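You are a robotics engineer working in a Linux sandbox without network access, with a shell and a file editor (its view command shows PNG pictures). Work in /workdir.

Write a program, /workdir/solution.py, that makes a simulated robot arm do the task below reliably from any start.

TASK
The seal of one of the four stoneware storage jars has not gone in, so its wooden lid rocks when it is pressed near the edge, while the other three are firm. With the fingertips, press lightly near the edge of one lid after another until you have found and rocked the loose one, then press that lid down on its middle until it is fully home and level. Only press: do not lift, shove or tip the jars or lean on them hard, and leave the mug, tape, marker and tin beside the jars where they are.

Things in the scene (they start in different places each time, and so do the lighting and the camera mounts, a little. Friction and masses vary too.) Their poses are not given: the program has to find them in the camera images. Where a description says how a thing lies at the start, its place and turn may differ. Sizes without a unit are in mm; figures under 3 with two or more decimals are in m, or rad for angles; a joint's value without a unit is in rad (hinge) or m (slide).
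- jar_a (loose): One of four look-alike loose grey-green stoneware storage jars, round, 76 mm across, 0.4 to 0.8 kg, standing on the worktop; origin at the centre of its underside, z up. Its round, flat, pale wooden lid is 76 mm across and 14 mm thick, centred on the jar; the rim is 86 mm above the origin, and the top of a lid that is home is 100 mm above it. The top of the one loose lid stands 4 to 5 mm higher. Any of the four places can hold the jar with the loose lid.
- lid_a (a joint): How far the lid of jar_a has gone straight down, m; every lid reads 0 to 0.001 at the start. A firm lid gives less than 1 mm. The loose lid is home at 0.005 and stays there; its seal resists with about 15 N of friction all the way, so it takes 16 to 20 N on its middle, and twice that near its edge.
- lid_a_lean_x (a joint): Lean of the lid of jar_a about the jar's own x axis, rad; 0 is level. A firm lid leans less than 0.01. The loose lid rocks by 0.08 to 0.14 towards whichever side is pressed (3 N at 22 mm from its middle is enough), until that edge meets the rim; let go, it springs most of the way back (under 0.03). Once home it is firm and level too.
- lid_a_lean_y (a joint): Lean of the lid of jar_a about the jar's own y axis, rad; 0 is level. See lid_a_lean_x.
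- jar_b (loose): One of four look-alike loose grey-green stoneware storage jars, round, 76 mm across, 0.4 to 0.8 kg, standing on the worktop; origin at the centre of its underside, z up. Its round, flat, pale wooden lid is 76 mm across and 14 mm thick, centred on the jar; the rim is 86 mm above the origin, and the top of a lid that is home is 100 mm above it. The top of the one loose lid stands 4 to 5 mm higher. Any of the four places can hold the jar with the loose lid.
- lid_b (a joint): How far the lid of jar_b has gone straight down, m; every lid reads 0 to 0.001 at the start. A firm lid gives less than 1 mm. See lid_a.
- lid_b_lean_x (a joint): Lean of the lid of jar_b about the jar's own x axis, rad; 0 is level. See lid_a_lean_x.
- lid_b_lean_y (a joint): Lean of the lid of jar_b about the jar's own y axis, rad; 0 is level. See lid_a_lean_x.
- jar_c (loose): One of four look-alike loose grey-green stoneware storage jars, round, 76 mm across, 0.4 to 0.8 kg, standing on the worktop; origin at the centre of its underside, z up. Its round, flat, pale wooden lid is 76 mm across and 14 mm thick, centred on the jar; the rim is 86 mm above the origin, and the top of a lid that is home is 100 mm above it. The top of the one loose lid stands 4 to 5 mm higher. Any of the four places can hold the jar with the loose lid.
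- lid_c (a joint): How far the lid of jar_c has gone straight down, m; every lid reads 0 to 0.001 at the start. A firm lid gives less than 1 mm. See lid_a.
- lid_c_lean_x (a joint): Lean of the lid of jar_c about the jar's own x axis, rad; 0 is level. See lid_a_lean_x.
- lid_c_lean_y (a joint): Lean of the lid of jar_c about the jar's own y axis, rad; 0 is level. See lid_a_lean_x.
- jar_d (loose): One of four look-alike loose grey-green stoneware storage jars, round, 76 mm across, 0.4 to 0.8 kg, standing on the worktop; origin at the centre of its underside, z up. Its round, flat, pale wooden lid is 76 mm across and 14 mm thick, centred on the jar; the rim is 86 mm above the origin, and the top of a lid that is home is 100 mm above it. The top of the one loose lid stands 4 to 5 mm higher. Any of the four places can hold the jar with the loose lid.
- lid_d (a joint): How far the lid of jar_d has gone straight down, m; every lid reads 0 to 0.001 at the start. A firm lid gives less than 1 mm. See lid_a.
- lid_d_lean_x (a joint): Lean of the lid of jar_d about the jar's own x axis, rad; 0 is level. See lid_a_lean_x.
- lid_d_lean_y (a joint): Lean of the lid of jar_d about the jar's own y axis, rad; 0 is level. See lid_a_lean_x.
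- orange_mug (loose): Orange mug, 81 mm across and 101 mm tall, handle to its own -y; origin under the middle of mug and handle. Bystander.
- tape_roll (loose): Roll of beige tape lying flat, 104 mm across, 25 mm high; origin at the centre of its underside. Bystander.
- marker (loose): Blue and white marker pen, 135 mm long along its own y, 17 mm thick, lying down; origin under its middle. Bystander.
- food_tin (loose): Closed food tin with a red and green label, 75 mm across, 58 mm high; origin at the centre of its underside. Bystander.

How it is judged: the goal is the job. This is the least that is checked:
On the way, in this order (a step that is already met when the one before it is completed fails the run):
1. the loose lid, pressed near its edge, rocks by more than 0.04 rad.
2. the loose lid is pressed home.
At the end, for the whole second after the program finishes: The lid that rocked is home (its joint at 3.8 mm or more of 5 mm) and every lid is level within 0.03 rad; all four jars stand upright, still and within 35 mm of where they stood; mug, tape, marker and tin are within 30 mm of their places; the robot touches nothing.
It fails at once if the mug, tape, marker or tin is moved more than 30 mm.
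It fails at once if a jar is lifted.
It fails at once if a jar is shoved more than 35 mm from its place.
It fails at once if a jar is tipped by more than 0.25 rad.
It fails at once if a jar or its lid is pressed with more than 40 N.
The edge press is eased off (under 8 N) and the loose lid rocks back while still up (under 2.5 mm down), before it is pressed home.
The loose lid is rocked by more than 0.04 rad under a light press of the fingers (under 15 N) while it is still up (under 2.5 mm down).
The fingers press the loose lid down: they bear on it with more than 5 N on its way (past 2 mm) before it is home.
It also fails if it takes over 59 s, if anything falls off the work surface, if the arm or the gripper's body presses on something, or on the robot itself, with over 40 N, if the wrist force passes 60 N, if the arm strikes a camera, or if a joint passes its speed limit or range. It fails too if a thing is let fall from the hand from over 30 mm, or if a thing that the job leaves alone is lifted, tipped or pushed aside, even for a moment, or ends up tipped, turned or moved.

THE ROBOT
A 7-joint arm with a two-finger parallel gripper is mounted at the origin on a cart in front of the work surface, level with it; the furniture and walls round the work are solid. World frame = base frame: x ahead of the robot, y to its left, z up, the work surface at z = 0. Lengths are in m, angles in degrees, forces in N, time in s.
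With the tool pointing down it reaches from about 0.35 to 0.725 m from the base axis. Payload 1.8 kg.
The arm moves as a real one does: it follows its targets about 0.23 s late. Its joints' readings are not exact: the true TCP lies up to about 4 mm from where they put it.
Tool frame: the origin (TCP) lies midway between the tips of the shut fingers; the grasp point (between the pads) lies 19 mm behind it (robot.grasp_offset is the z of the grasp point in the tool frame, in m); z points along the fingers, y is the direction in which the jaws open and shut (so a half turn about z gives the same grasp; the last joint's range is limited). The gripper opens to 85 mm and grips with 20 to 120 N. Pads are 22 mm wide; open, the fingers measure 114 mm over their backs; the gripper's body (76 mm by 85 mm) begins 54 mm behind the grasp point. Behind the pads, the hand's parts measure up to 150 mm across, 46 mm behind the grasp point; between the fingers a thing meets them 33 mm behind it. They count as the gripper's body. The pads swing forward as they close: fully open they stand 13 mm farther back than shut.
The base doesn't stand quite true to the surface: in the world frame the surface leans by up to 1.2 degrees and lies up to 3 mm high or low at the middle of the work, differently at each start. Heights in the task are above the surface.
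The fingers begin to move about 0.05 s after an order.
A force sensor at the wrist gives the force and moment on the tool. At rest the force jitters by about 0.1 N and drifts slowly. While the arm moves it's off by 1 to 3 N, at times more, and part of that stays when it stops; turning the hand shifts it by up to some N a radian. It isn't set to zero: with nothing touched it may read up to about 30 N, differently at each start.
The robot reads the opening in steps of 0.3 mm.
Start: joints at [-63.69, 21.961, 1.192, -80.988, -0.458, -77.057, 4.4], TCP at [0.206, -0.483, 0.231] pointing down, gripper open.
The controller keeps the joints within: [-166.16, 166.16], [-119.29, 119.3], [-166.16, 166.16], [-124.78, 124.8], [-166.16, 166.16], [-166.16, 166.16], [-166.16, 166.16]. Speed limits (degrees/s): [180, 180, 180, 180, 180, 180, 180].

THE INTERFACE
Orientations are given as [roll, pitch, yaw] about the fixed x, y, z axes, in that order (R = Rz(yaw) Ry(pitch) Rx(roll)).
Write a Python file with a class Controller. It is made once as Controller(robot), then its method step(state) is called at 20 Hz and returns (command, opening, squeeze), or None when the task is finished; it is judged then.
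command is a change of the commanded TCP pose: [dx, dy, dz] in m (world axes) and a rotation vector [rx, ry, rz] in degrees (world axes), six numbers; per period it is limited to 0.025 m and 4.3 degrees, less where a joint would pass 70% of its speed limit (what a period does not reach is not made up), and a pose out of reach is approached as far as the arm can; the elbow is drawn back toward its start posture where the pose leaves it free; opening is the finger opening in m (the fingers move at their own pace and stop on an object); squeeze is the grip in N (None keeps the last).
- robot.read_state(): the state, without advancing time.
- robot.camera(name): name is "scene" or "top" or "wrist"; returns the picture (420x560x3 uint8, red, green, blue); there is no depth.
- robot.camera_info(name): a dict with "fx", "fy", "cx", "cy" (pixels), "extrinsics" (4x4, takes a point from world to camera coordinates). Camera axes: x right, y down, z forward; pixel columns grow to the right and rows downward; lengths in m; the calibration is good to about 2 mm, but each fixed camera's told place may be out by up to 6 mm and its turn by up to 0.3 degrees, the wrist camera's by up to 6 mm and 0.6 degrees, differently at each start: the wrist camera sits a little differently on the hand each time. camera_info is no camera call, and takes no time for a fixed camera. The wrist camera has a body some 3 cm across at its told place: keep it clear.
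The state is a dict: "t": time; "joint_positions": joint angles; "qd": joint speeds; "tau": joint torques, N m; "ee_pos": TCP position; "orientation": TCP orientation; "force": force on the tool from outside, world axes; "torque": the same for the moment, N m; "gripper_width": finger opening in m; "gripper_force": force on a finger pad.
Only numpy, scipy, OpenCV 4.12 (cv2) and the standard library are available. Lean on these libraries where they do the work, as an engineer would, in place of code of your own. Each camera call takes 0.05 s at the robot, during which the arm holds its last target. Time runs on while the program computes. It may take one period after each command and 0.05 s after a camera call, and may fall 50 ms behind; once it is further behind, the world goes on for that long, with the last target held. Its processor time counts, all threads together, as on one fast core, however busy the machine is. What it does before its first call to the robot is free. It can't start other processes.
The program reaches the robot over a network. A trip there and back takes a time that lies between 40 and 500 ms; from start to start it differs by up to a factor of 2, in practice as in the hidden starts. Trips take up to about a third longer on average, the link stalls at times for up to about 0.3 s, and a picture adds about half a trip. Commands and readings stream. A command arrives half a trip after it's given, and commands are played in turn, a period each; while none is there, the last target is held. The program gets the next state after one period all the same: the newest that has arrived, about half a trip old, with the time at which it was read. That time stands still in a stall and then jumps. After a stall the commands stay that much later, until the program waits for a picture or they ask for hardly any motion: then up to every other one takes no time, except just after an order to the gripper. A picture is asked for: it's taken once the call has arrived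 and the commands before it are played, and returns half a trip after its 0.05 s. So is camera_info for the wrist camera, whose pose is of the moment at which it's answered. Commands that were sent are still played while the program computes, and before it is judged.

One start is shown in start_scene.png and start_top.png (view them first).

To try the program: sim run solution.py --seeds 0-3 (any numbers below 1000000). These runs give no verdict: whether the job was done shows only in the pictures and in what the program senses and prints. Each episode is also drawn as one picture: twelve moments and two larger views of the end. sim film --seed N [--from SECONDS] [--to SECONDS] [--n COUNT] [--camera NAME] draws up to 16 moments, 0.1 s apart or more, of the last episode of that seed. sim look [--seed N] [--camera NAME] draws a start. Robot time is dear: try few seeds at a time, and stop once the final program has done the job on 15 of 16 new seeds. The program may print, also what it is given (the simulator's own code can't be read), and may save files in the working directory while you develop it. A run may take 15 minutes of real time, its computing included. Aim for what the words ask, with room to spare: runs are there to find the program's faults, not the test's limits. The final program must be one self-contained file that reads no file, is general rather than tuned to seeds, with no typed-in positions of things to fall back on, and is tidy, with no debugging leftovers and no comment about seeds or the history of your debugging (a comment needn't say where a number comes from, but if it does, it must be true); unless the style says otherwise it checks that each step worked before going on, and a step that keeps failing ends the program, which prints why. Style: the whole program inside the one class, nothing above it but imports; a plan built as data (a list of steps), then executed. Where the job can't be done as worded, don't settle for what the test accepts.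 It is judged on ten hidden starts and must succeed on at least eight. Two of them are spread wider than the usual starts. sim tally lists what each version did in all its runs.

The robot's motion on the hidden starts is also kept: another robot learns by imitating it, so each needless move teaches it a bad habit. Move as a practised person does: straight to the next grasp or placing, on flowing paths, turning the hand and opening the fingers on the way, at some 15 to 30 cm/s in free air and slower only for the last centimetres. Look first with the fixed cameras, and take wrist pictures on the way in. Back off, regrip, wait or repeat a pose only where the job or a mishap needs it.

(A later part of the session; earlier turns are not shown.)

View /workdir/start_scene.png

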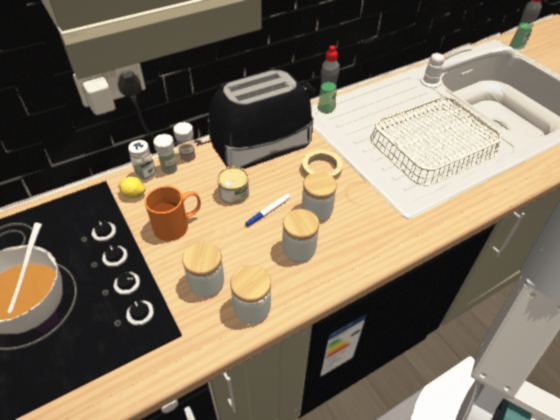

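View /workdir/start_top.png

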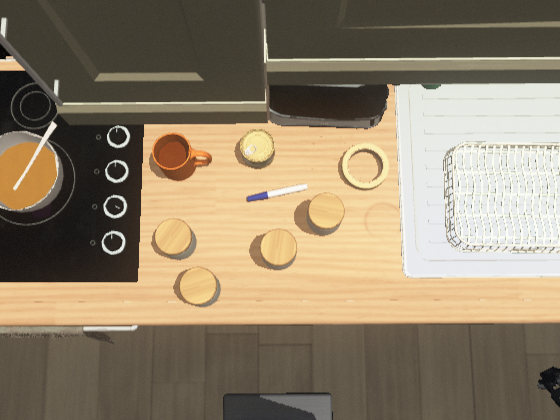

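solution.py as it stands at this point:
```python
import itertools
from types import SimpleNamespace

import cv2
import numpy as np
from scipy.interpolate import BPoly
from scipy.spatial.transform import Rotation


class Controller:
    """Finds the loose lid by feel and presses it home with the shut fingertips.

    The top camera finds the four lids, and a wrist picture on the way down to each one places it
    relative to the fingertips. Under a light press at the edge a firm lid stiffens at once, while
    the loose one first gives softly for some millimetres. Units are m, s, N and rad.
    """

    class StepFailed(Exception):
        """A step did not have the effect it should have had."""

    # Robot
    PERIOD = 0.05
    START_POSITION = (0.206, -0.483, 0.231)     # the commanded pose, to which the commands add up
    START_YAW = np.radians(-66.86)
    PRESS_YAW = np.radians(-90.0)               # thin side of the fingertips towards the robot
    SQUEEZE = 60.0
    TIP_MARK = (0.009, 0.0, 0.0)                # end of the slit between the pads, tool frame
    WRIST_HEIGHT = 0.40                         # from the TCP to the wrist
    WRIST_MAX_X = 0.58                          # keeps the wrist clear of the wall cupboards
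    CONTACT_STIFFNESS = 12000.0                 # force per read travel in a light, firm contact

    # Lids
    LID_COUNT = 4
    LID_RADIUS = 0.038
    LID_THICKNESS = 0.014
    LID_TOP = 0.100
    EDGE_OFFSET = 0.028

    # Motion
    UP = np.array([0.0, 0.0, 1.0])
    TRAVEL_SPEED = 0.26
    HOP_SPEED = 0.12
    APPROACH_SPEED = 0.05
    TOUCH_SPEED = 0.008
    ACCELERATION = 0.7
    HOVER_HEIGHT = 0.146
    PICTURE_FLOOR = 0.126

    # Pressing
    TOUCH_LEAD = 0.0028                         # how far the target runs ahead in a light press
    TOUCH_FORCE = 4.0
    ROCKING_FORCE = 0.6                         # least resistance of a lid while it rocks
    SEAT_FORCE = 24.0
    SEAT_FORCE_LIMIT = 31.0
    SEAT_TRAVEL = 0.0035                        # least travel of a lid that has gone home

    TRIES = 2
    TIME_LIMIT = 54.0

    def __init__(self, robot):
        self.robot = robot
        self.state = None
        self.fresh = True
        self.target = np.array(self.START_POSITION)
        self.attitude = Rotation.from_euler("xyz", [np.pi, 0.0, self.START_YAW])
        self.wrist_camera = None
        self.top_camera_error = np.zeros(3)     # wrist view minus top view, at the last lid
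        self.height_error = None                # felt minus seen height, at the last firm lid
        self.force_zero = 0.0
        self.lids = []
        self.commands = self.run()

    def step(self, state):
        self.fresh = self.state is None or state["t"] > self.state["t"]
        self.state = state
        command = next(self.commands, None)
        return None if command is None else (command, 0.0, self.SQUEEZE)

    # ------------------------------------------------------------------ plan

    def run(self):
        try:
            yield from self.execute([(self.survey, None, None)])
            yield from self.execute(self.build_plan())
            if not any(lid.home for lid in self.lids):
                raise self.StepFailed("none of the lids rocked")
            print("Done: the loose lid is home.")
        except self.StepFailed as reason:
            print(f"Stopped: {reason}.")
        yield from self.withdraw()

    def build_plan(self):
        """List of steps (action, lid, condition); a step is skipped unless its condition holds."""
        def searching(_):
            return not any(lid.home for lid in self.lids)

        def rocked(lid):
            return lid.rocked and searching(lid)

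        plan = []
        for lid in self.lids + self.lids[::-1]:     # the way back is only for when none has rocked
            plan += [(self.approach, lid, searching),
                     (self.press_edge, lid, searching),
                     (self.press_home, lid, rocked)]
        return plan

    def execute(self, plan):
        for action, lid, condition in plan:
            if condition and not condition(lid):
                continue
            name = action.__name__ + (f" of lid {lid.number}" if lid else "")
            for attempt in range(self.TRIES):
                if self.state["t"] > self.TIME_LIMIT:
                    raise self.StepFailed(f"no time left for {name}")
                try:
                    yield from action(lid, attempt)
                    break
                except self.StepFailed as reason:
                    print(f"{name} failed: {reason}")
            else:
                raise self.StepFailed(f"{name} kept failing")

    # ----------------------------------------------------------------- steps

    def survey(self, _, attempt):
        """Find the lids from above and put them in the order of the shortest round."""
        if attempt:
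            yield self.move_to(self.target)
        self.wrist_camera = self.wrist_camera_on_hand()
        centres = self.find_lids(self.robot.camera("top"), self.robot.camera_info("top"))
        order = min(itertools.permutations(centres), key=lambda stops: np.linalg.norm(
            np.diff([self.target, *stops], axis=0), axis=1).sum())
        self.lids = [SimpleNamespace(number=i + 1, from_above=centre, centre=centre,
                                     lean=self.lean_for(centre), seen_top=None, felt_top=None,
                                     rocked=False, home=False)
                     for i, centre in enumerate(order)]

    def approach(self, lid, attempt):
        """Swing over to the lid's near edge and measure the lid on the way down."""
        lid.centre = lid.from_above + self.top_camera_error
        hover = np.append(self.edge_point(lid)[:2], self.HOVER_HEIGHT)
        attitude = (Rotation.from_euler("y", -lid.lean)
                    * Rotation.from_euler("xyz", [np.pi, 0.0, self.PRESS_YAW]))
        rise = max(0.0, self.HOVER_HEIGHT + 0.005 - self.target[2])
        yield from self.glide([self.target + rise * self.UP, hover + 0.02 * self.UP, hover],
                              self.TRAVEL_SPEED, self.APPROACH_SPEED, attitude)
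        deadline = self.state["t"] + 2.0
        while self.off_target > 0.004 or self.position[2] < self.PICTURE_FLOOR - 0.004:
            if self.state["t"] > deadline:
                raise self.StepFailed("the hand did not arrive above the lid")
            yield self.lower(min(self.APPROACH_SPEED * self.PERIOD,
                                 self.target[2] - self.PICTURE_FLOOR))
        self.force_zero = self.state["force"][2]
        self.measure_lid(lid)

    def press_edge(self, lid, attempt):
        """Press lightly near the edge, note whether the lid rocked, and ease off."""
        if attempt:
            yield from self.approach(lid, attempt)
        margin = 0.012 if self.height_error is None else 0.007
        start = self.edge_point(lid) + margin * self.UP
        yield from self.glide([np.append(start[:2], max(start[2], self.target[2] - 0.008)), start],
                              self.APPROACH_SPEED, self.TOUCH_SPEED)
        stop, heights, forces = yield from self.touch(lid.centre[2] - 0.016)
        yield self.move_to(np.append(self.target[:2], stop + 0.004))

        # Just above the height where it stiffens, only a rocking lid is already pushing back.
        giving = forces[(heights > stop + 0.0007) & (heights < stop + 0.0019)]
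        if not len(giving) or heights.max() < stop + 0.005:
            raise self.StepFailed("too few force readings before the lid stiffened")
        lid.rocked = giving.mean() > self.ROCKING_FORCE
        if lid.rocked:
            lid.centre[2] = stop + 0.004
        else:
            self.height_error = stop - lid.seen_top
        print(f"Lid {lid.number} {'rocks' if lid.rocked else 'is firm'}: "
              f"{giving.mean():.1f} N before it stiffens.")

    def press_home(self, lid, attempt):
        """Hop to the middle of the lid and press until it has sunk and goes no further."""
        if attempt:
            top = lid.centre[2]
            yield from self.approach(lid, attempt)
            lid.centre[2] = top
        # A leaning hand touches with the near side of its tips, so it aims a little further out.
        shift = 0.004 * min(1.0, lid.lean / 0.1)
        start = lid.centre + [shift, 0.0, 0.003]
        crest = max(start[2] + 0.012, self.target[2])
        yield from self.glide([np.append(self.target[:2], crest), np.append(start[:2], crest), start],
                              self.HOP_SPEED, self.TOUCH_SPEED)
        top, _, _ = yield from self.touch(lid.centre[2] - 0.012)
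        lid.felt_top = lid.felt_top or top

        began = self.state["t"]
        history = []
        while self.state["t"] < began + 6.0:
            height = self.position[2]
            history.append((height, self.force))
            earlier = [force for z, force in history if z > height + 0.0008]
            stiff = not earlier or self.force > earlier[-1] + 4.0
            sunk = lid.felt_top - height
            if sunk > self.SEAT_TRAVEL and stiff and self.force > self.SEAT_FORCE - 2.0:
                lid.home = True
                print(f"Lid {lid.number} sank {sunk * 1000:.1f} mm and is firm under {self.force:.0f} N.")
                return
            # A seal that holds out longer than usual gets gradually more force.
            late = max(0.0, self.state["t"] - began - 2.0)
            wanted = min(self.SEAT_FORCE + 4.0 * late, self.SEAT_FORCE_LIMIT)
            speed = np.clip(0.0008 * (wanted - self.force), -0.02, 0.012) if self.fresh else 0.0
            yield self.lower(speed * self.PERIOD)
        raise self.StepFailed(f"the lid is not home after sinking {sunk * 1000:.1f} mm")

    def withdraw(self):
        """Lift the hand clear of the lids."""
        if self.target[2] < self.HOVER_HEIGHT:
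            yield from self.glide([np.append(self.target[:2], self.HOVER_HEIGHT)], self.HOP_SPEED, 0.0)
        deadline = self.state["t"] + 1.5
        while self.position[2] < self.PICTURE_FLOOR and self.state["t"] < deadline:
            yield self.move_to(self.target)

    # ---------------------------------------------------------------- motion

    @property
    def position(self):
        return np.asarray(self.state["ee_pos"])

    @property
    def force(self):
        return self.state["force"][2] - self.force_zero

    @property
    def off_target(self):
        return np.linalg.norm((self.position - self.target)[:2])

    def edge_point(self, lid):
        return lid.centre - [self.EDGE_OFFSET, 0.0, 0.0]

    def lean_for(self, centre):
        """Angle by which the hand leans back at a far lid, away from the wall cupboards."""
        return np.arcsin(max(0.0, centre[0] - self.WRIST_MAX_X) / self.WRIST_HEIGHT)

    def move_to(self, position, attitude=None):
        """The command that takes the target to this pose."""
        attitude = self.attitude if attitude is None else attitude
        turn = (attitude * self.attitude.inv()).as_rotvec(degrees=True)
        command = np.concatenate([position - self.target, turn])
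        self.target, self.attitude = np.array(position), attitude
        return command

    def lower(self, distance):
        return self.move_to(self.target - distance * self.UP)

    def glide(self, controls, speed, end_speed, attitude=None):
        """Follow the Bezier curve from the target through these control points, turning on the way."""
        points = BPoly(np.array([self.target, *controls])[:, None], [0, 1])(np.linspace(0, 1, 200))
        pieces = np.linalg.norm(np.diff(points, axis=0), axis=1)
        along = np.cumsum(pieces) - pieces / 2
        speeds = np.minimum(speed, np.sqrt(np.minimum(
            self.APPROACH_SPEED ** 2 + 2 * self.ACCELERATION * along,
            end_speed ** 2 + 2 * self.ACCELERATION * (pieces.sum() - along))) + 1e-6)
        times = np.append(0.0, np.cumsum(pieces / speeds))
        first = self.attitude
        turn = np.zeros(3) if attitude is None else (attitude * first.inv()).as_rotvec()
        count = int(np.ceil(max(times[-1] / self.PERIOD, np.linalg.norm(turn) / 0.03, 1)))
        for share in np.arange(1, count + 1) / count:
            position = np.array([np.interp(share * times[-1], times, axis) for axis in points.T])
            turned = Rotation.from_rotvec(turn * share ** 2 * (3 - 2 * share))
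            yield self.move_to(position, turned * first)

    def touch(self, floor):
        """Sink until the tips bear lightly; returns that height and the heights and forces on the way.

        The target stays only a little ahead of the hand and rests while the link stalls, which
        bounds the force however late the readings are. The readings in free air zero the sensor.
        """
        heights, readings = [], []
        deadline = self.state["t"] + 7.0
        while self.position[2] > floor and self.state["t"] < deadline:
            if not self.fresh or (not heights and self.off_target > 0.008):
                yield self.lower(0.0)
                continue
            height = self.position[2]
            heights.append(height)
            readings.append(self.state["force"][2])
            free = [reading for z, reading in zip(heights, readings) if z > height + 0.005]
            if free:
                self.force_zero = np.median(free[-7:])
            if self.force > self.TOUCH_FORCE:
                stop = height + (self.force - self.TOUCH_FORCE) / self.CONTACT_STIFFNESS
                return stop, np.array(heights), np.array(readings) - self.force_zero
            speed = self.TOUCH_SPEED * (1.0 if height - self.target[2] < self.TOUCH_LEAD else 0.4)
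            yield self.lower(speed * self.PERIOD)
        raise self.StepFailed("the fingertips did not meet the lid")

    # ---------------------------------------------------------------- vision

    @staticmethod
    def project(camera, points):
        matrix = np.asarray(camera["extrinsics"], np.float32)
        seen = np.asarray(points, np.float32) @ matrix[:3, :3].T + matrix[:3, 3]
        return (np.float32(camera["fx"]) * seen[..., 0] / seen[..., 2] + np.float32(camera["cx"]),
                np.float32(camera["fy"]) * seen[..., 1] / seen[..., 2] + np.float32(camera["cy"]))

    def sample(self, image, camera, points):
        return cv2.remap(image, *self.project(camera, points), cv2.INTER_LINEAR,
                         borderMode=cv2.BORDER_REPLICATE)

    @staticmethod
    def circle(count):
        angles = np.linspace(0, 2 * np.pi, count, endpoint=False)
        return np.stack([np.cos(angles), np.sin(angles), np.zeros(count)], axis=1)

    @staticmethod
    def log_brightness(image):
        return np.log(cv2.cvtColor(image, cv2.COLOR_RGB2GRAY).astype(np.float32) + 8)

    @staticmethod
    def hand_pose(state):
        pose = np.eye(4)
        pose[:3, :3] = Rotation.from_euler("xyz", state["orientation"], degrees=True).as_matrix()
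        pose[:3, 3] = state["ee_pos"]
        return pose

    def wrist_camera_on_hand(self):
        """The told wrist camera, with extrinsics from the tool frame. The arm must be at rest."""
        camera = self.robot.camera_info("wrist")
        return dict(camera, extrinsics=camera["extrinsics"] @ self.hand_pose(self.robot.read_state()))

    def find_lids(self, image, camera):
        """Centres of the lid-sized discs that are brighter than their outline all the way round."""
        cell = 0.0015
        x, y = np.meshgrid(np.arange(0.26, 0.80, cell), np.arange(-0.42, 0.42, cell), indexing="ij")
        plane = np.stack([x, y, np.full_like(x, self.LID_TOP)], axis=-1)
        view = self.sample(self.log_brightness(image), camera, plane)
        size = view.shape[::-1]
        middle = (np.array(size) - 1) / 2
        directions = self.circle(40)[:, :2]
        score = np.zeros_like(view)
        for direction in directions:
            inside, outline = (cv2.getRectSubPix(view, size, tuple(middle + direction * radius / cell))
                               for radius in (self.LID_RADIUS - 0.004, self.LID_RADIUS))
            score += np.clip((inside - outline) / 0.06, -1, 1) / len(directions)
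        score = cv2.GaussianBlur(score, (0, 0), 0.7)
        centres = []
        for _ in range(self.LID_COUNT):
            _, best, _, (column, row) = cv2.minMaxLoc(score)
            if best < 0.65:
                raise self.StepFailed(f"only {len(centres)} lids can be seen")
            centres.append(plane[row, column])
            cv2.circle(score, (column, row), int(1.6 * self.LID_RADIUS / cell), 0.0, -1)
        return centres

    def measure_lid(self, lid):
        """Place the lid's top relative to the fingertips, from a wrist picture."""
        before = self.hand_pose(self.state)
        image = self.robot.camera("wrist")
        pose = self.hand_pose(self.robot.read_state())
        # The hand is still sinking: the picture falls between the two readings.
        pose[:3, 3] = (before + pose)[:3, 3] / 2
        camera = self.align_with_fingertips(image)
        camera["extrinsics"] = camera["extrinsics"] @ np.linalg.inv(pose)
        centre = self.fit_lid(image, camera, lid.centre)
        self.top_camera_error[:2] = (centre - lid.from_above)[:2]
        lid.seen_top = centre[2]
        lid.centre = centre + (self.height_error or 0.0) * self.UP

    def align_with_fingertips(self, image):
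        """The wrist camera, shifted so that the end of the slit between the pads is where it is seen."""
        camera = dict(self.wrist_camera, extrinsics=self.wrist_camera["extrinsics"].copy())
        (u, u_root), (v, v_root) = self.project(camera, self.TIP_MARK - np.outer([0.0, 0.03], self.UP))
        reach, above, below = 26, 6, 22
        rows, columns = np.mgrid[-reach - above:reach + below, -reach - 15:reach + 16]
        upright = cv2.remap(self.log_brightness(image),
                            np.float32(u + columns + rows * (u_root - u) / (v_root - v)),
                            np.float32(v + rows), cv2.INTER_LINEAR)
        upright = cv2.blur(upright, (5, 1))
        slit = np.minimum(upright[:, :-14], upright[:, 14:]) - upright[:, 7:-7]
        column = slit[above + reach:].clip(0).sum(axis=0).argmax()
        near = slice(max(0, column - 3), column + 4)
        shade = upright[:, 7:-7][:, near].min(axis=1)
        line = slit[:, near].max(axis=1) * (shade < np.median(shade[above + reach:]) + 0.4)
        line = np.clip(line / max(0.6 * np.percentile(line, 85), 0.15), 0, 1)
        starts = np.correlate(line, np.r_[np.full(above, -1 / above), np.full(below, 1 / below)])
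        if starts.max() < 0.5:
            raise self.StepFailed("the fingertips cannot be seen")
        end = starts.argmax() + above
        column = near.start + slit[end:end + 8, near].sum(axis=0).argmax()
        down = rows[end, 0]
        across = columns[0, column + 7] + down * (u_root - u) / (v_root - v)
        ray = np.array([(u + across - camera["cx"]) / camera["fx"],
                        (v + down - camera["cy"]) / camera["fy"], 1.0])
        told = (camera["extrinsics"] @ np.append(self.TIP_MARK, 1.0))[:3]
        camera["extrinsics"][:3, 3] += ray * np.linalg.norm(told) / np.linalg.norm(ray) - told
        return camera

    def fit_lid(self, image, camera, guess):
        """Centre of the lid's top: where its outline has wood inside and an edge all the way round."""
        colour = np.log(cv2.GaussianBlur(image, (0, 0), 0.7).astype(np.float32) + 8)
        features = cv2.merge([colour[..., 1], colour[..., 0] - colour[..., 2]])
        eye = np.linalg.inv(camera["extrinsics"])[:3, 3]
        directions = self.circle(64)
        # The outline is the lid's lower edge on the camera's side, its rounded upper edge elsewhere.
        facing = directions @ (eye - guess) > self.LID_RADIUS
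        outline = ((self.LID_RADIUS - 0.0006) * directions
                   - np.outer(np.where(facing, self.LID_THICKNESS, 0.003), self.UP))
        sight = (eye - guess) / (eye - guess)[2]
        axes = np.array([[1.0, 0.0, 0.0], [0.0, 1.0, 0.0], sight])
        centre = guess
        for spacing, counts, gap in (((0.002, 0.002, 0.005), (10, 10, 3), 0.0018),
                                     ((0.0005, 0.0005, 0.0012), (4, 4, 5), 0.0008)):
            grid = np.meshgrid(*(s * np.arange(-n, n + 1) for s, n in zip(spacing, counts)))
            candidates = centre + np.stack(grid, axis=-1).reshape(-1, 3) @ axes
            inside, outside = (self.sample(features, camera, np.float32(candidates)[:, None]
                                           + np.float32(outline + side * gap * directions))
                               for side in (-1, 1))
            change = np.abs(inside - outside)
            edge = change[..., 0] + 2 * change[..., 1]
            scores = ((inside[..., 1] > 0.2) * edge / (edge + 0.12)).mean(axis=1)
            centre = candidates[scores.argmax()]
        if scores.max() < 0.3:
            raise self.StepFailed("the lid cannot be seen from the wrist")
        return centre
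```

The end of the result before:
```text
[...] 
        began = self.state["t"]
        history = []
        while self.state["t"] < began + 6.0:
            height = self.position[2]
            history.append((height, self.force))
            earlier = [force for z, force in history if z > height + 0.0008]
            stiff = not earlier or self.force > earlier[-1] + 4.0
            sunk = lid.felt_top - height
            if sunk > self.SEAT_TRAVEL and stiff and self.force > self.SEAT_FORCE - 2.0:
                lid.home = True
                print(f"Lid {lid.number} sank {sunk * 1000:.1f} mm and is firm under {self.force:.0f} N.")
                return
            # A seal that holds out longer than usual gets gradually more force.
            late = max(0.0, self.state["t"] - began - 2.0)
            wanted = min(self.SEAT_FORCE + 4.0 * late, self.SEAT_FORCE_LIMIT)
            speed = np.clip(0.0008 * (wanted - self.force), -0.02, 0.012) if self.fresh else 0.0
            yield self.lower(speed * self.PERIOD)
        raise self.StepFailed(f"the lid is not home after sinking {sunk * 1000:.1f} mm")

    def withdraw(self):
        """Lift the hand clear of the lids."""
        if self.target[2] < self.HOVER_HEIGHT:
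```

```bash
cd /workdir; python3 - <<'E'
s=open('solution.py').read()
def rep(a,b):
    global s
    assert a in s,a
    s=s.replace(a,b)
rep("""            lid.centre[2] = stop + 0.004
""","""            lid.centre[2] = stop + 0.004        # about where the top is once it has rocked back
            lid.felt_top = stop + 0.002         # and the lowest it can be
""")
rep("lid.felt_top = lid.felt_top or top","lid.felt_top = max(lid.felt_top, top)")
open('solution.py','w').write(s)
E
python3 dev/mk.py; tail -8 dev/fault.py > /tmp/f; cat dev/logged.py /tmp/f > dev/fault.py; sed -i 's/if a==0 and l.number==1/if False/' dev/fault.py; sim run dev/fault.py --seeds 3;  sim run solution.py --seeds 100-103
```

```text
seed 3: ran (23.43 s)
  peaks (forces smoothed over 0.04 s; joint_speed as a share of its limit): {'wrist_N': 32.05, 'joint_speed': 0.28}
  printed:
      ring 0.97  ring 0.95  ring 0.94  ring 0.87
      tip 2.2 6.0 q 1.00  fit [ 480.  -153.1   92.6] d [-0.5 -0.1 -7.4] score 0.67
      stop 92.6 stop-est 0.0 lean 0.0 xyerr [0.2 0.2]
    Lid 1 is firm: -0.2 N before it stiffens.
      tip 2.2 6.0 q 1.00  fit [445.6  -8.   98.6] d [ 1.6  1.1 -1.4] score 0.65
      stop 94.3 stop-est -4.3 lean 0.0 xyerr [ 0.2 -0.2]
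    Lid 2 rocks: 2.0 N before it stiffens.
    press_home of lid 2 failed: the lid is not home after sinking 3.4 mm
      tip 2.2 6.0 q 1.00  fit [449.4  -7.6  96.2] d [ 3.8  0.4 -3.8] score 0.66
    Lid 2 sank 4.9 mm and is firm under 23 N.
    Done: the loose lid is home.
    86332431
seed 3 drawn, picture: /workdir/pics/film_20_3.png
1 run
seed 100: ran (17.72 s)
  peaks (forces smoothed over 0.04 s; joint_speed as a share of its limit): {'wrist_N': 24.61, 'joint_speed': 0.3}
  printed:
    Lid 1 is firm: -0.0 N before it stiffens.
    Lid 2 is firm: -0.0 N before it stiffens.
    Lid 3 rocks: 2.3 N before it stiffens.
    Lid 3 sank 4.9 mm and is firm under 23 N.
    Done: the loose lid is home.
seed 101: ran (15.64 s)
  peaks (forces smoothed over 0.04 s; joint_speed as a share of its limit): {'wrist_N': 30.14, 'joint_speed': 0.28}
  printed:
    Lid 1 is firm: -0.0 N before it stiffens.
    Lid 2 rocks: 2.1 N before it stiffens.
    Lid 2 sank 4.9 mm and is firm under 23 N.
    Done: the loose lid is home.
seed 102: ran (17.97 s)
  peaks (forces smoothed over 0.04 s; joint_speed as a share of its limit): {'wrist_N': 26.9, 'joint_speed': 0.26}
  printed:
    Lid 1 is firm: -0.2 N before it stiffens.
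    Lid 2 is firm: 0.2 N before it stiffens.
    Lid 3 rocks: 2.3 N before it stiffens.
    Lid 3 sank 4.9 mm and is firm under 23 N.
    Done: the loose lid is home.
seed 103: ran (18.39 s)
  peaks (forces smoothed over 0.04 s; joint_speed as a share of its limit): {'wrist_N': 27.16, 'joint_speed': 0.29}
  printed:
    Lid 1 is firm: -0.1 N before it stiffens.
    Lid 2 is firm: -0.0 N before it stiffens.
    Lid 3 rocks: 1.6 N before it stiffens.
    Lid 3 sank 4.7 mm and is firm under 22 N.
    Done: the loose lid is home.
seed 100 drawn, picture: /workdir/pics/film_24_100.png
seed 101 drawn, picture: /workdir/pics/film_24_101.png
seed 102 drawn, picture: /workdir/pics/film_24_102.png
seed 103 drawn, picture: /workdir/pics/film_24_103.png
4 run
```

```bash
cd /workdir; sim run solution.py --seeds 104-109 | grep -v drawn;  sim run solution.py --seeds 110-115 | grep -v drawn; ls pics | grep _1[01][0-9]
```

```text
seed 104: ran (9.94 s)
  peaks (forces smoothed over 0.04 s; joint_speed as a share of its limit): {'wrist_N': 22.66, 'joint_speed': 0.27}
  printed:
    Lid 1 rocks: 2.1 N before it stiffens.
    Lid 1 sank 4.8 mm and is firm under 22 N.
    Done: the loose lid is home.
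seed 105: ran (23.43 s)
  peaks (forces smoothed over 0.04 s; joint_speed as a share of its limit): {'wrist_N': 24.26, 'joint_speed': 0.28}
  printed:
    Lid 1 is firm: -0.0 N before it stiffens.
    Lid 2 is firm: -0.0 N before it stiffens.
    Lid 3 is firm: -0.1 N before it stiffens.
    Lid 4 rocks: 2.1 N before it stiffens.
    Lid 4 sank 4.9 mm and is firm under 22 N.
    Done: the loose lid is home.
seed 106: ran (12.78 s)
  peaks (forces smoothed over 0.04 s; joint_speed as a share of its limit): {'wrist_N': 23.53, 'joint_speed': 0.28}
  printed:
    Lid 1 rocks: 2.0 N before it stiffens.
    Lid 1 sank 5.0 mm and is firm under 22 N.
    Done: the loose lid is home.
seed 107: ran (21.57 s)
  peaks (forces smoothed over 0.04 s; joint_speed as a share of its limit): {'wrist_N': 25.01, 'joint_speed': 0.26}
  printed:
    Lid 1 is firm: -0.3 N before it stiffens.
    Lid 2 is firm: -0.1 N before it stiffens.
    Lid 3 is firm: -0.3 N before it stiffens.
    Lid 4 rocks: 2.0 N before it stiffens.
    Lid 4 sank 5.4 mm and is firm under 23 N.
    Done: the loose lid is home.
seed 108: ran (17.12 s)
  peaks (forces smoothed over 0.04 s; joint_speed as a share of its limit): {'wrist_N': 25.41, 'joint_speed': 0.29}
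  printed:
    Lid 1 is firm: 0.0 N before it stiffens.
    Lid 2 is firm: 0.2 N before it stiffens.
    Lid 3 rocks: 2.0 N before it stiffens.
    Lid 3 sank 4.8 mm and is firm under 22 N.
    Done: the loose lid is home.
seed 109: ran (22.79 s)
  peaks (forces smoothed over 0.04 s; joint_speed as a share of its limit): {'wrist_N': 26.14, 'joint_speed': 0.24}
  printed:
    Lid 1 is firm: 0.0 N before it stiffens.
    Lid 2 is firm: -0.1 N before it stiffens.
    Lid 3 is firm: -0.0 N before it stiffens.
    Lid 4 rocks: 2.3 N before it stiffens.
    Lid 4 sank 5.0 mm and is firm under 23 N.
    Done: the loose lid is home.
6 run
seed 110: ran (17.51 s)
  peaks (forces smoothed over 0.04 s; joint_speed as a share of its limit): {'wrist_N': 24.84, 'joint_speed': 0.27}
  printed:
    Lid 1 is firm: 0.1 N before it stiffens.
    Lid 2 is firm: -0.1 N before it stiffens.
    Lid 3 rocks: 1.7 N before it stiffens.
    Lid 3 sank 4.8 mm and is firm under 23 N.
    Done: the loose lid is home.
seed 111: ran (10.64 s)
  peaks (forces smoothed over 0.04 s; joint_speed as a share of its limit): {'wrist_N': 27.78, 'joint_speed': 0.29}
  printed:
    Lid 1 rocks: 2.1 N before it stiffens.
    Lid 1 sank 4.8 mm and is firm under 23 N.
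    Done: the loose lid is home.
seed 112: ran (10.03 s)
  peaks (forces smoothed over 0.04 s; joint_speed as a share of its limit): {'wrist_N': 25.53, 'joint_speed': 0.29}
  printed:
    Lid 1 rocks: 1.4 N before it stiffens.
    Lid 1 sank 4.6 mm and is firm under 23 N.
    Done: the loose lid is home.
seed 113: ran (10.63 s)
  peaks (forces smoothed over 0.04 s; joint_speed as a share of its limit): {'wrist_N': 24.31, 'joint_speed': 0.26}
  printed:
    Lid 1 rocks: 2.6 N before it stiffens.
    Lid 1 sank 5.3 mm and is firm under 22 N.
    Done: the loose lid is home.
seed 114: ran (20.6 s)
  peaks (forces smoothed over 0.04 s; joint_speed as a share of its limit): {'wrist_N': 24.55, 'joint_speed': 0.28}
  printed:
    Lid 1 is firm: 0.2 N before it stiffens.
    Lid 2 is firm: -0.0 N before it stiffens.
    Lid 3 is firm: 0.1 N before it stiffens.
    Lid 4 rocks: 2.2 N before it stiffens.
    Lid 4 sank 4.7 mm and is firm under 22 N.
    Done: the loose lid is home.
seed 115: ran (10.03 s)
  peaks (forces smoothed over 0.04 s; joint_speed as a share of its limit): {'wrist_N': 24.91, 'joint_speed': 0.29}
  printed:
    Lid 1 rocks: 2.1 N before it stiffens.
    Lid 1 sank 4.9 mm and is firm under 22 N.
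    Done: the loose lid is home.
6 run
film_24_100.png
film_24_101.png
film_24_102.png
film_24_103.png
film_30_104.png
film_30_105.png
film_30_106.png
film_30_107.png
film_30_108.png
film_30_109.png
film_36_110.png
film_36_111.png
film_36_112.png
film_36_113.png
film_36_114.png
film_36_115.png
```

```bash
cd /workdir; python3 - <<'E'
import cv2,glob,numpy as np
fs=sorted(glob.glob('pics/film_*_1[01][0-9].png'),key=lambda f:f[-7:])
T=[]
for f in fs:
    im=cv2.imread(f); a=im[:225,:300]; b=im[450:675,900:1200]
    c=lambda x:cv2.resize(x[65:190,55:225],None,fx=1.4,fy=1.4,interpolation=cv2.INTER_CUBIC)
    top=im[675+100:675+350,600+110:600+450]
    T.append(np.vstack([np.hstack([c(a),c(cv2.absdiff(a,b))]),cv2.resize(top,(476,300))]))
cv2.imwrite('pics/all.png',np.vstack([np.hstack(T[i:i+4]) for i in range(0,16,4)]))
E
sim tally; awk 'length>105' solution.py; sed -n 215,400p solution.py
```

View /workdir/pics/all.png

```text
version 1, dev/grab.py: 8 runs, on seeds 0-7; peak wrist force 1 N, highest fall 0 mm, largest shift of a thing to be left alone 0 mm
version 2, dev/exp.py: 2 runs, on seeds 0-1; peak wrist force 18 N, highest fall 0 mm, largest shift of a thing to be left alone 2 mm
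version 3, dev/logged.py: 4 runs, on seeds 2-5; peak wrist force 34 N, highest fall 0 mm, largest shift of a thing to be left alone 4 mm
version 4, dev/logged.py: 2 runs, on seeds 0-1; peak wrist force 25 N, highest fall 0 mm, largest shift of a thing to be left alone 3 mm
version 5, dev/lean.py: 2 runs, on seeds 6-7; peak wrist force 24 N, highest fall 0 mm, largest shift of a thing to be left alone 3 mm
version 6, dev/fault.py: 1 runs, on seeds 3; peak wrist force 33 N, highest fall 0 mm, largest shift of a thing to be left alone 5 mm
version 7, dev/fault.py: 1 runs, on seeds 3; peak wrist force 32 N, highest fall 0 mm, largest shift of a thing to be left alone 4 mm
version 8, solution.py as it stands: 16 runs, on seeds 100-115; peak wrist force 30 N, highest fall 0 mm, largest shift of a thing to be left alone 4 mm
                print(f"Lid {lid.number} sank {sunk * 1000:.1f} mm and is firm under {self.force:.0f} N.")
        """Lift the hand clear of the lids."""
        if self.target[2] < self.HOVER_HEIGHT:
            yield from self.glide([np.append(self.target[:2], self.HOVER_HEIGHT)], self.HOP_SPEED, 0.0)
        deadline = self.state["t"] + 1.5
        while self.position[2] < self.PICTURE_FLOOR and self.state["t"] < deadline:
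            yield self.move_to(self.target)

    # ---------------------------------------------------------------- motion

    @property
    def position(self):
        return np.asarray(self.state["ee_pos"])

    @property
    def force(self):
        return self.state["force"][2] - self.force_zero

    @property
    def off_target(self):
        return np.linalg.norm((self.position - self.target)[:2])

    def edge_point(self, lid):
        return lid.centre - [self.EDGE_OFFSET, 0.0, 0.0]

    def lean_for(self, centre):
        """Angle by which the hand leans back at a far lid, away from the wall cupboards."""
        return np.arcsin(max(0.0, centre[0] - self.WRIST_MAX_X) / self.WRIST_HEIGHT)

    def move_to(self, position, attitude=None):
        """The command that takes the target to this pose."""
        attitude = self.attitude if attitude is None else attitude
        turn = (attitude * self.attitude.inv()).as_rotvec(degrees=True)
        command = np.concatenate([position - self.target, turn])
        self.target, self.attitude = np.array(position), attitude
        return command

    def lower(self, distance):
        return self.move_to(self.target - distance * self.UP)

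    def glide(self, controls, speed, end_speed, attitude=None):
        """Follow the Bezier curve from the target through these control points, turning on the way."""
        points = BPoly(np.array([self.target, *controls])[:, None], [0, 1])(np.linspace(0, 1, 200))
        pieces = np.linalg.norm(np.diff(points, axis=0), axis=1)
        along = np.cumsum(pieces) - pieces / 2
        speeds = np.minimum(speed, np.sqrt(np.minimum(
            self.APPROACH_SPEED ** 2 + 2 * self.ACCELERATION * along,
            end_speed ** 2 + 2 * self.ACCELERATION * (pieces.sum() - along))) + 1e-6)
        times = np.append(0.0, np.cumsum(pieces / speeds))
        first = self.attitude
        turn = np.zeros(3) if attitude is None else (attitude * first.inv()).as_rotvec()
        count = int(np.ceil(max(times[-1] / self.PERIOD, np.linalg.norm(turn) / 0.03, 1)))
        for share in np.arange(1, count + 1) / count:
            position = np.array([np.interp(share * times[-1], times, axis) for axis in points.T])
            turned = Rotation.from_rotvec(turn * share ** 2 * (3 - 2 * share))
            yield self.move_to(position, turned * first)

    def touch(self, floor):
        """Sink until the tips bear lightly; returns that height and the heights and forces on the way.

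        The target stays only a little ahead of the hand and rests while the link stalls, which
        bounds the force however late the readings are. The readings in free air zero the sensor.
        """
        heights, readings = [], []
        deadline = self.state["t"] + 7.0
        while self.position[2] > floor and self.state["t"] < deadline:
            if not self.fresh or (not heights and self.off_target > 0.008):
                yield self.lower(0.0)
                continue
            height = self.position[2]
            heights.append(height)
            readings.append(self.state["force"][2])
            free = [reading for z, reading in zip(heights, readings) if z > height + 0.005]
            if free:
                self.force_zero = np.median(free[-7:])
            if self.force > self.TOUCH_FORCE:
                stop = height + (self.force - self.TOUCH_FORCE) / self.CONTACT_STIFFNESS
                return stop, np.array(heights), np.array(readings) - self.force_zero
            speed = self.TOUCH_SPEED * (1.0 if height - self.target[2] < self.TOUCH_LEAD else 0.4)
            yield self.lower(speed * self.PERIOD)
        raise self.StepFailed("the fingertips did not meet the lid")

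    # ---------------------------------------------------------------- vision

    @staticmethod
    def project(camera, points):
        matrix = np.asarray(camera["extrinsics"], np.float32)
        seen = np.asarray(points, np.float32) @ matrix[:3, :3].T + matrix[:3, 3]
        return (np.float32(camera["fx"]) * seen[..., 0] / seen[..., 2] + np.float32(camera["cx"]),
                np.float32(camera["fy"]) * seen[..., 1] / seen[..., 2] + np.float32(camera["cy"]))

    def sample(self, image, camera, points):
        return cv2.remap(image, *self.project(camera, points), cv2.INTER_LINEAR,
                         borderMode=cv2.BORDER_REPLICATE)

    @staticmethod
    def circle(count):
        angles = np.linspace(0, 2 * np.pi, count, endpoint=False)
        return np.stack([np.cos(angles), np.sin(angles), np.zeros(count)], axis=1)

    @staticmethod
    def log_brightness(image):
        return np.log(cv2.cvtColor(image, cv2.COLOR_RGB2GRAY).astype(np.float32) + 8)

    @staticmethod
    def hand_pose(state):
        pose = np.eye(4)
        pose[:3, :3] = Rotation.from_euler("xyz", state["orientation"], degrees=True).as_matrix()
        pose[:3, 3] = state["ee_pos"]
        return pose

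    def wrist_camera_on_hand(self):
        """The told wrist camera, with extrinsics from the tool frame. The arm must be at rest."""
        camera = self.robot.camera_info("wrist")
        return dict(camera, extrinsics=camera["extrinsics"] @ self.hand_pose(self.robot.read_state()))

    def find_lids(self, image, camera):
        """Centres of the lid-sized discs that are brighter than their outline all the way round."""
        cell = 0.0015
        x, y = np.meshgrid(np.arange(0.26, 0.80, cell), np.arange(-0.42, 0.42, cell), indexing="ij")
        plane = np.stack([x, y, np.full_like(x, self.LID_TOP)], axis=-1)
        view = self.sample(self.log_brightness(image), camera, plane)
        size = view.shape[::-1]
        middle = (np.array(size) - 1) / 2
        directions = self.circle(40)[:, :2]
        score = np.zeros_like(view)
        for direction in directions:
            inside, outline = (cv2.getRectSubPix(view, size, tuple(middle + direction * radius / cell))
                               for radius in (self.LID_RADIUS - 0.004, self.LID_RADIUS))
            score += np.clip((inside - outline) / 0.06, -1, 1) / len(directions)
        score = cv2.GaussianBlur(score, (0, 0), 0.7)
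        centres = []
        for _ in range(self.LID_COUNT):
            _, best, _, (column, row) = cv2.minMaxLoc(score)
            if best < 0.65:
                raise self.StepFailed(f"only {len(centres)} lids can be seen")
            centres.append(plane[row, column])
            cv2.circle(score, (column, row), int(1.6 * self.LID_RADIUS / cell), 0.0, -1)
        return centres

    def measure_lid(self, lid):
        """Place the lid's top relative to the fingertips, from a wrist picture."""
        before = self.hand_pose(self.state)
        image = self.robot.camera("wrist")
        pose = self.hand_pose(self.robot.read_state())
        # The hand is still sinking: the picture falls between the two readings.
        pose[:3, 3] = (before + pose)[:3, 3] / 2
        camera = self.align_with_fingertips(image)
        camera["extrinsics"] = camera["extrinsics"] @ np.linalg.inv(pose)
        centre = self.fit_lid(image, camera, lid.centre)
        self.top_camera_error[:2] = (centre - lid.from_above)[:2]
        lid.seen_top = centre[2]
        lid.centre = centre + (self.height_error or 0.0) * self.UP

    def align_with_fingertips(self, image):
        """The wrist camera, shifted so that the end of the slit between the pads is where it is seen."""
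        camera = dict(self.wrist_camera, extrinsics=self.wrist_camera["extrinsics"].copy())
        (u, u_root), (v, v_root) = self.project(camera, self.TIP_MARK - np.outer([0.0, 0.03], self.UP))
        reach, above, below = 26, 6, 22
        rows, columns = np.mgrid[-reach - above:reach + below, -reach - 15:reach + 16]
        upright = cv2.remap(self.log_brightness(image),
                            np.float32(u + columns + rows * (u_root - u) / (v_root - v)),
                            np.float32(v + rows), cv2.INTER_LINEAR)
        upright = cv2.blur(upright, (5, 1))
        slit = np.minimum(upright[:, :-14], upright[:, 14:]) - upright[:, 7:-7]
        column = slit[above + reach:].clip(0).sum(axis=0).argmax()
        near = slice(max(0, column - 3), column + 4)
        shade = upright[:, 7:-7][:, near].min(axis=1)
        line = slit[:, near].max(axis=1) * (shade < np.median(shade[above + reach:]) + 0.4)
        line = np.clip(line / max(0.6 * np.percentile(line, 85), 0.15), 0, 1)
        starts = np.correlate(line, np.r_[np.full(above, -1 / above), np.full(below, 1 / below)])
        if starts.max() < 0.5:
            raise self.StepFailed("the fingertips cannot be seen")
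        end = starts.argmax() + above
        column = near.start + slit[end:end + 8, near].sum(axis=0).argmax()
        down = rows[end, 0]
        across = columns[0, column + 7] + down * (u_root - u) / (v_root - v)
        ray = np.array([(u + across - camera["cx"]) / camera["fx"],
                        (v + down - camera["cy"]) / camera["fy"], 1.0])
        told = (camera["extrinsics"] @ np.append(self.TIP_MARK, 1.0))[:3]
        camera["extrinsics"][:3, 3] += ray * np.linalg.norm(told) / np.linalg.norm(ray) - told
        return camera

    def fit_lid(self, image, camera, guess):
        """Centre of the lid's top: where its outline has wood inside and an edge all the way round."""
        colour = np.log(cv2.GaussianBlur(image, (0, 0), 0.7).astype(np.float32) + 8)
        features = cv2.merge([colour[..., 1], colour[..., 0] - colour[..., 2]])
```

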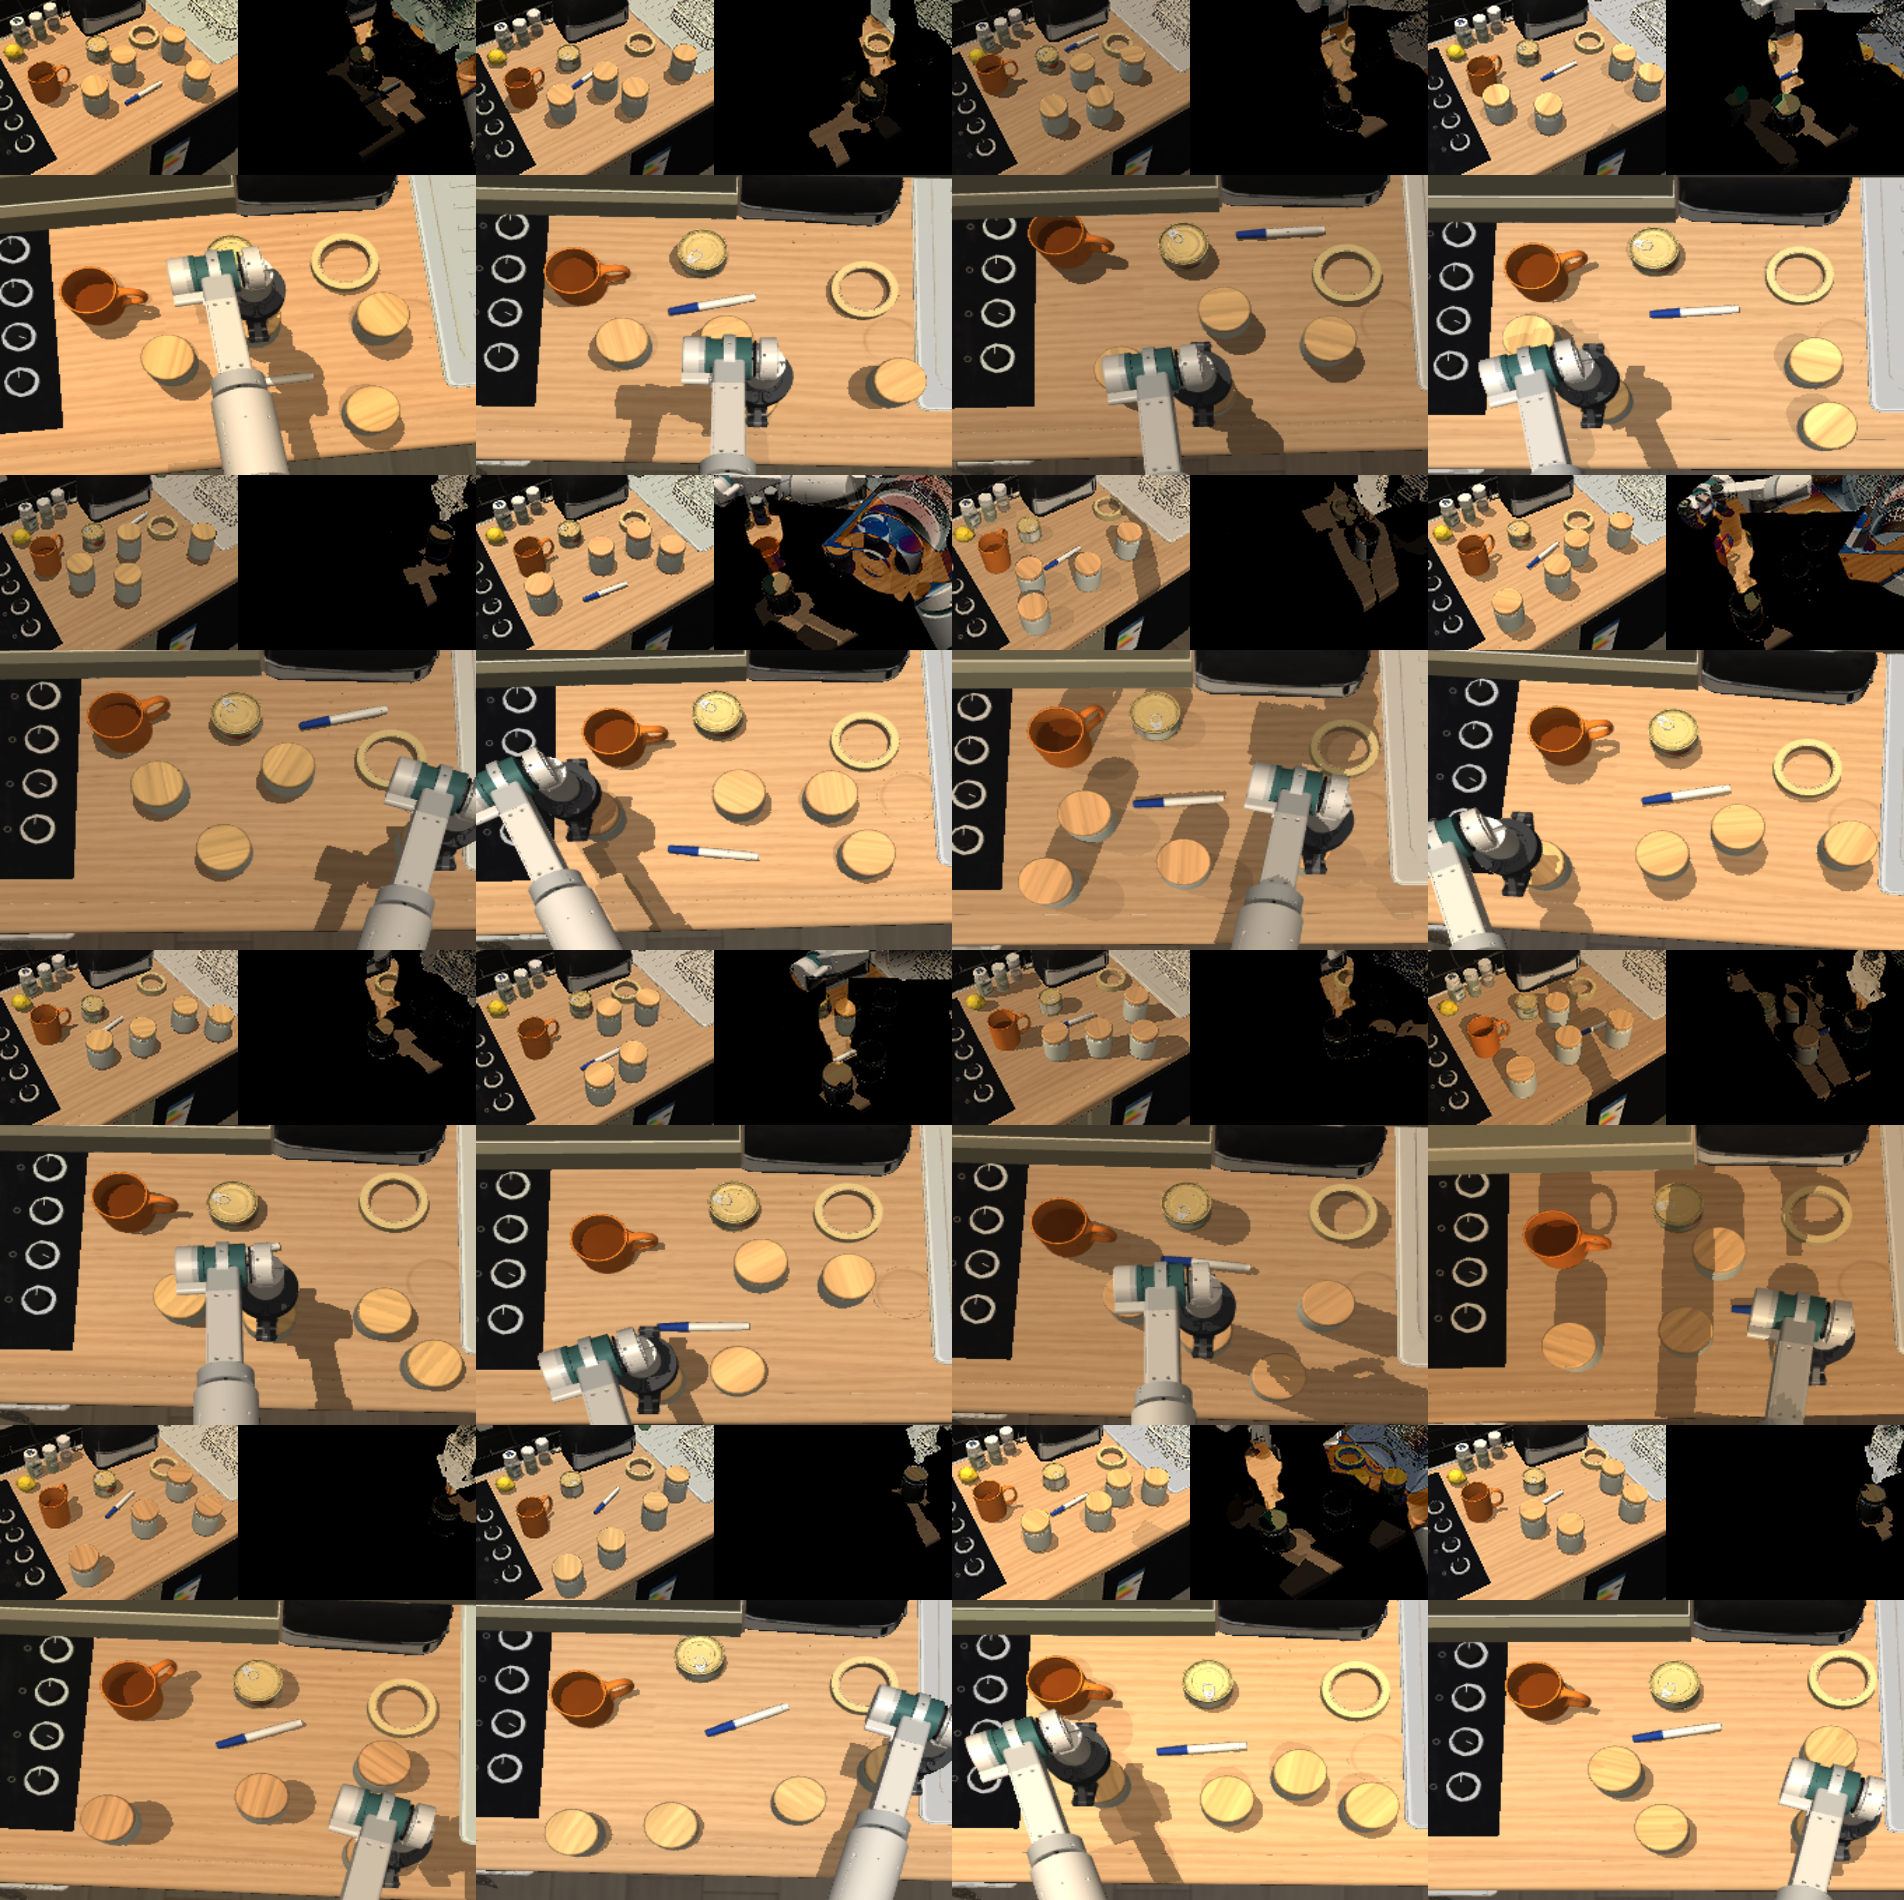

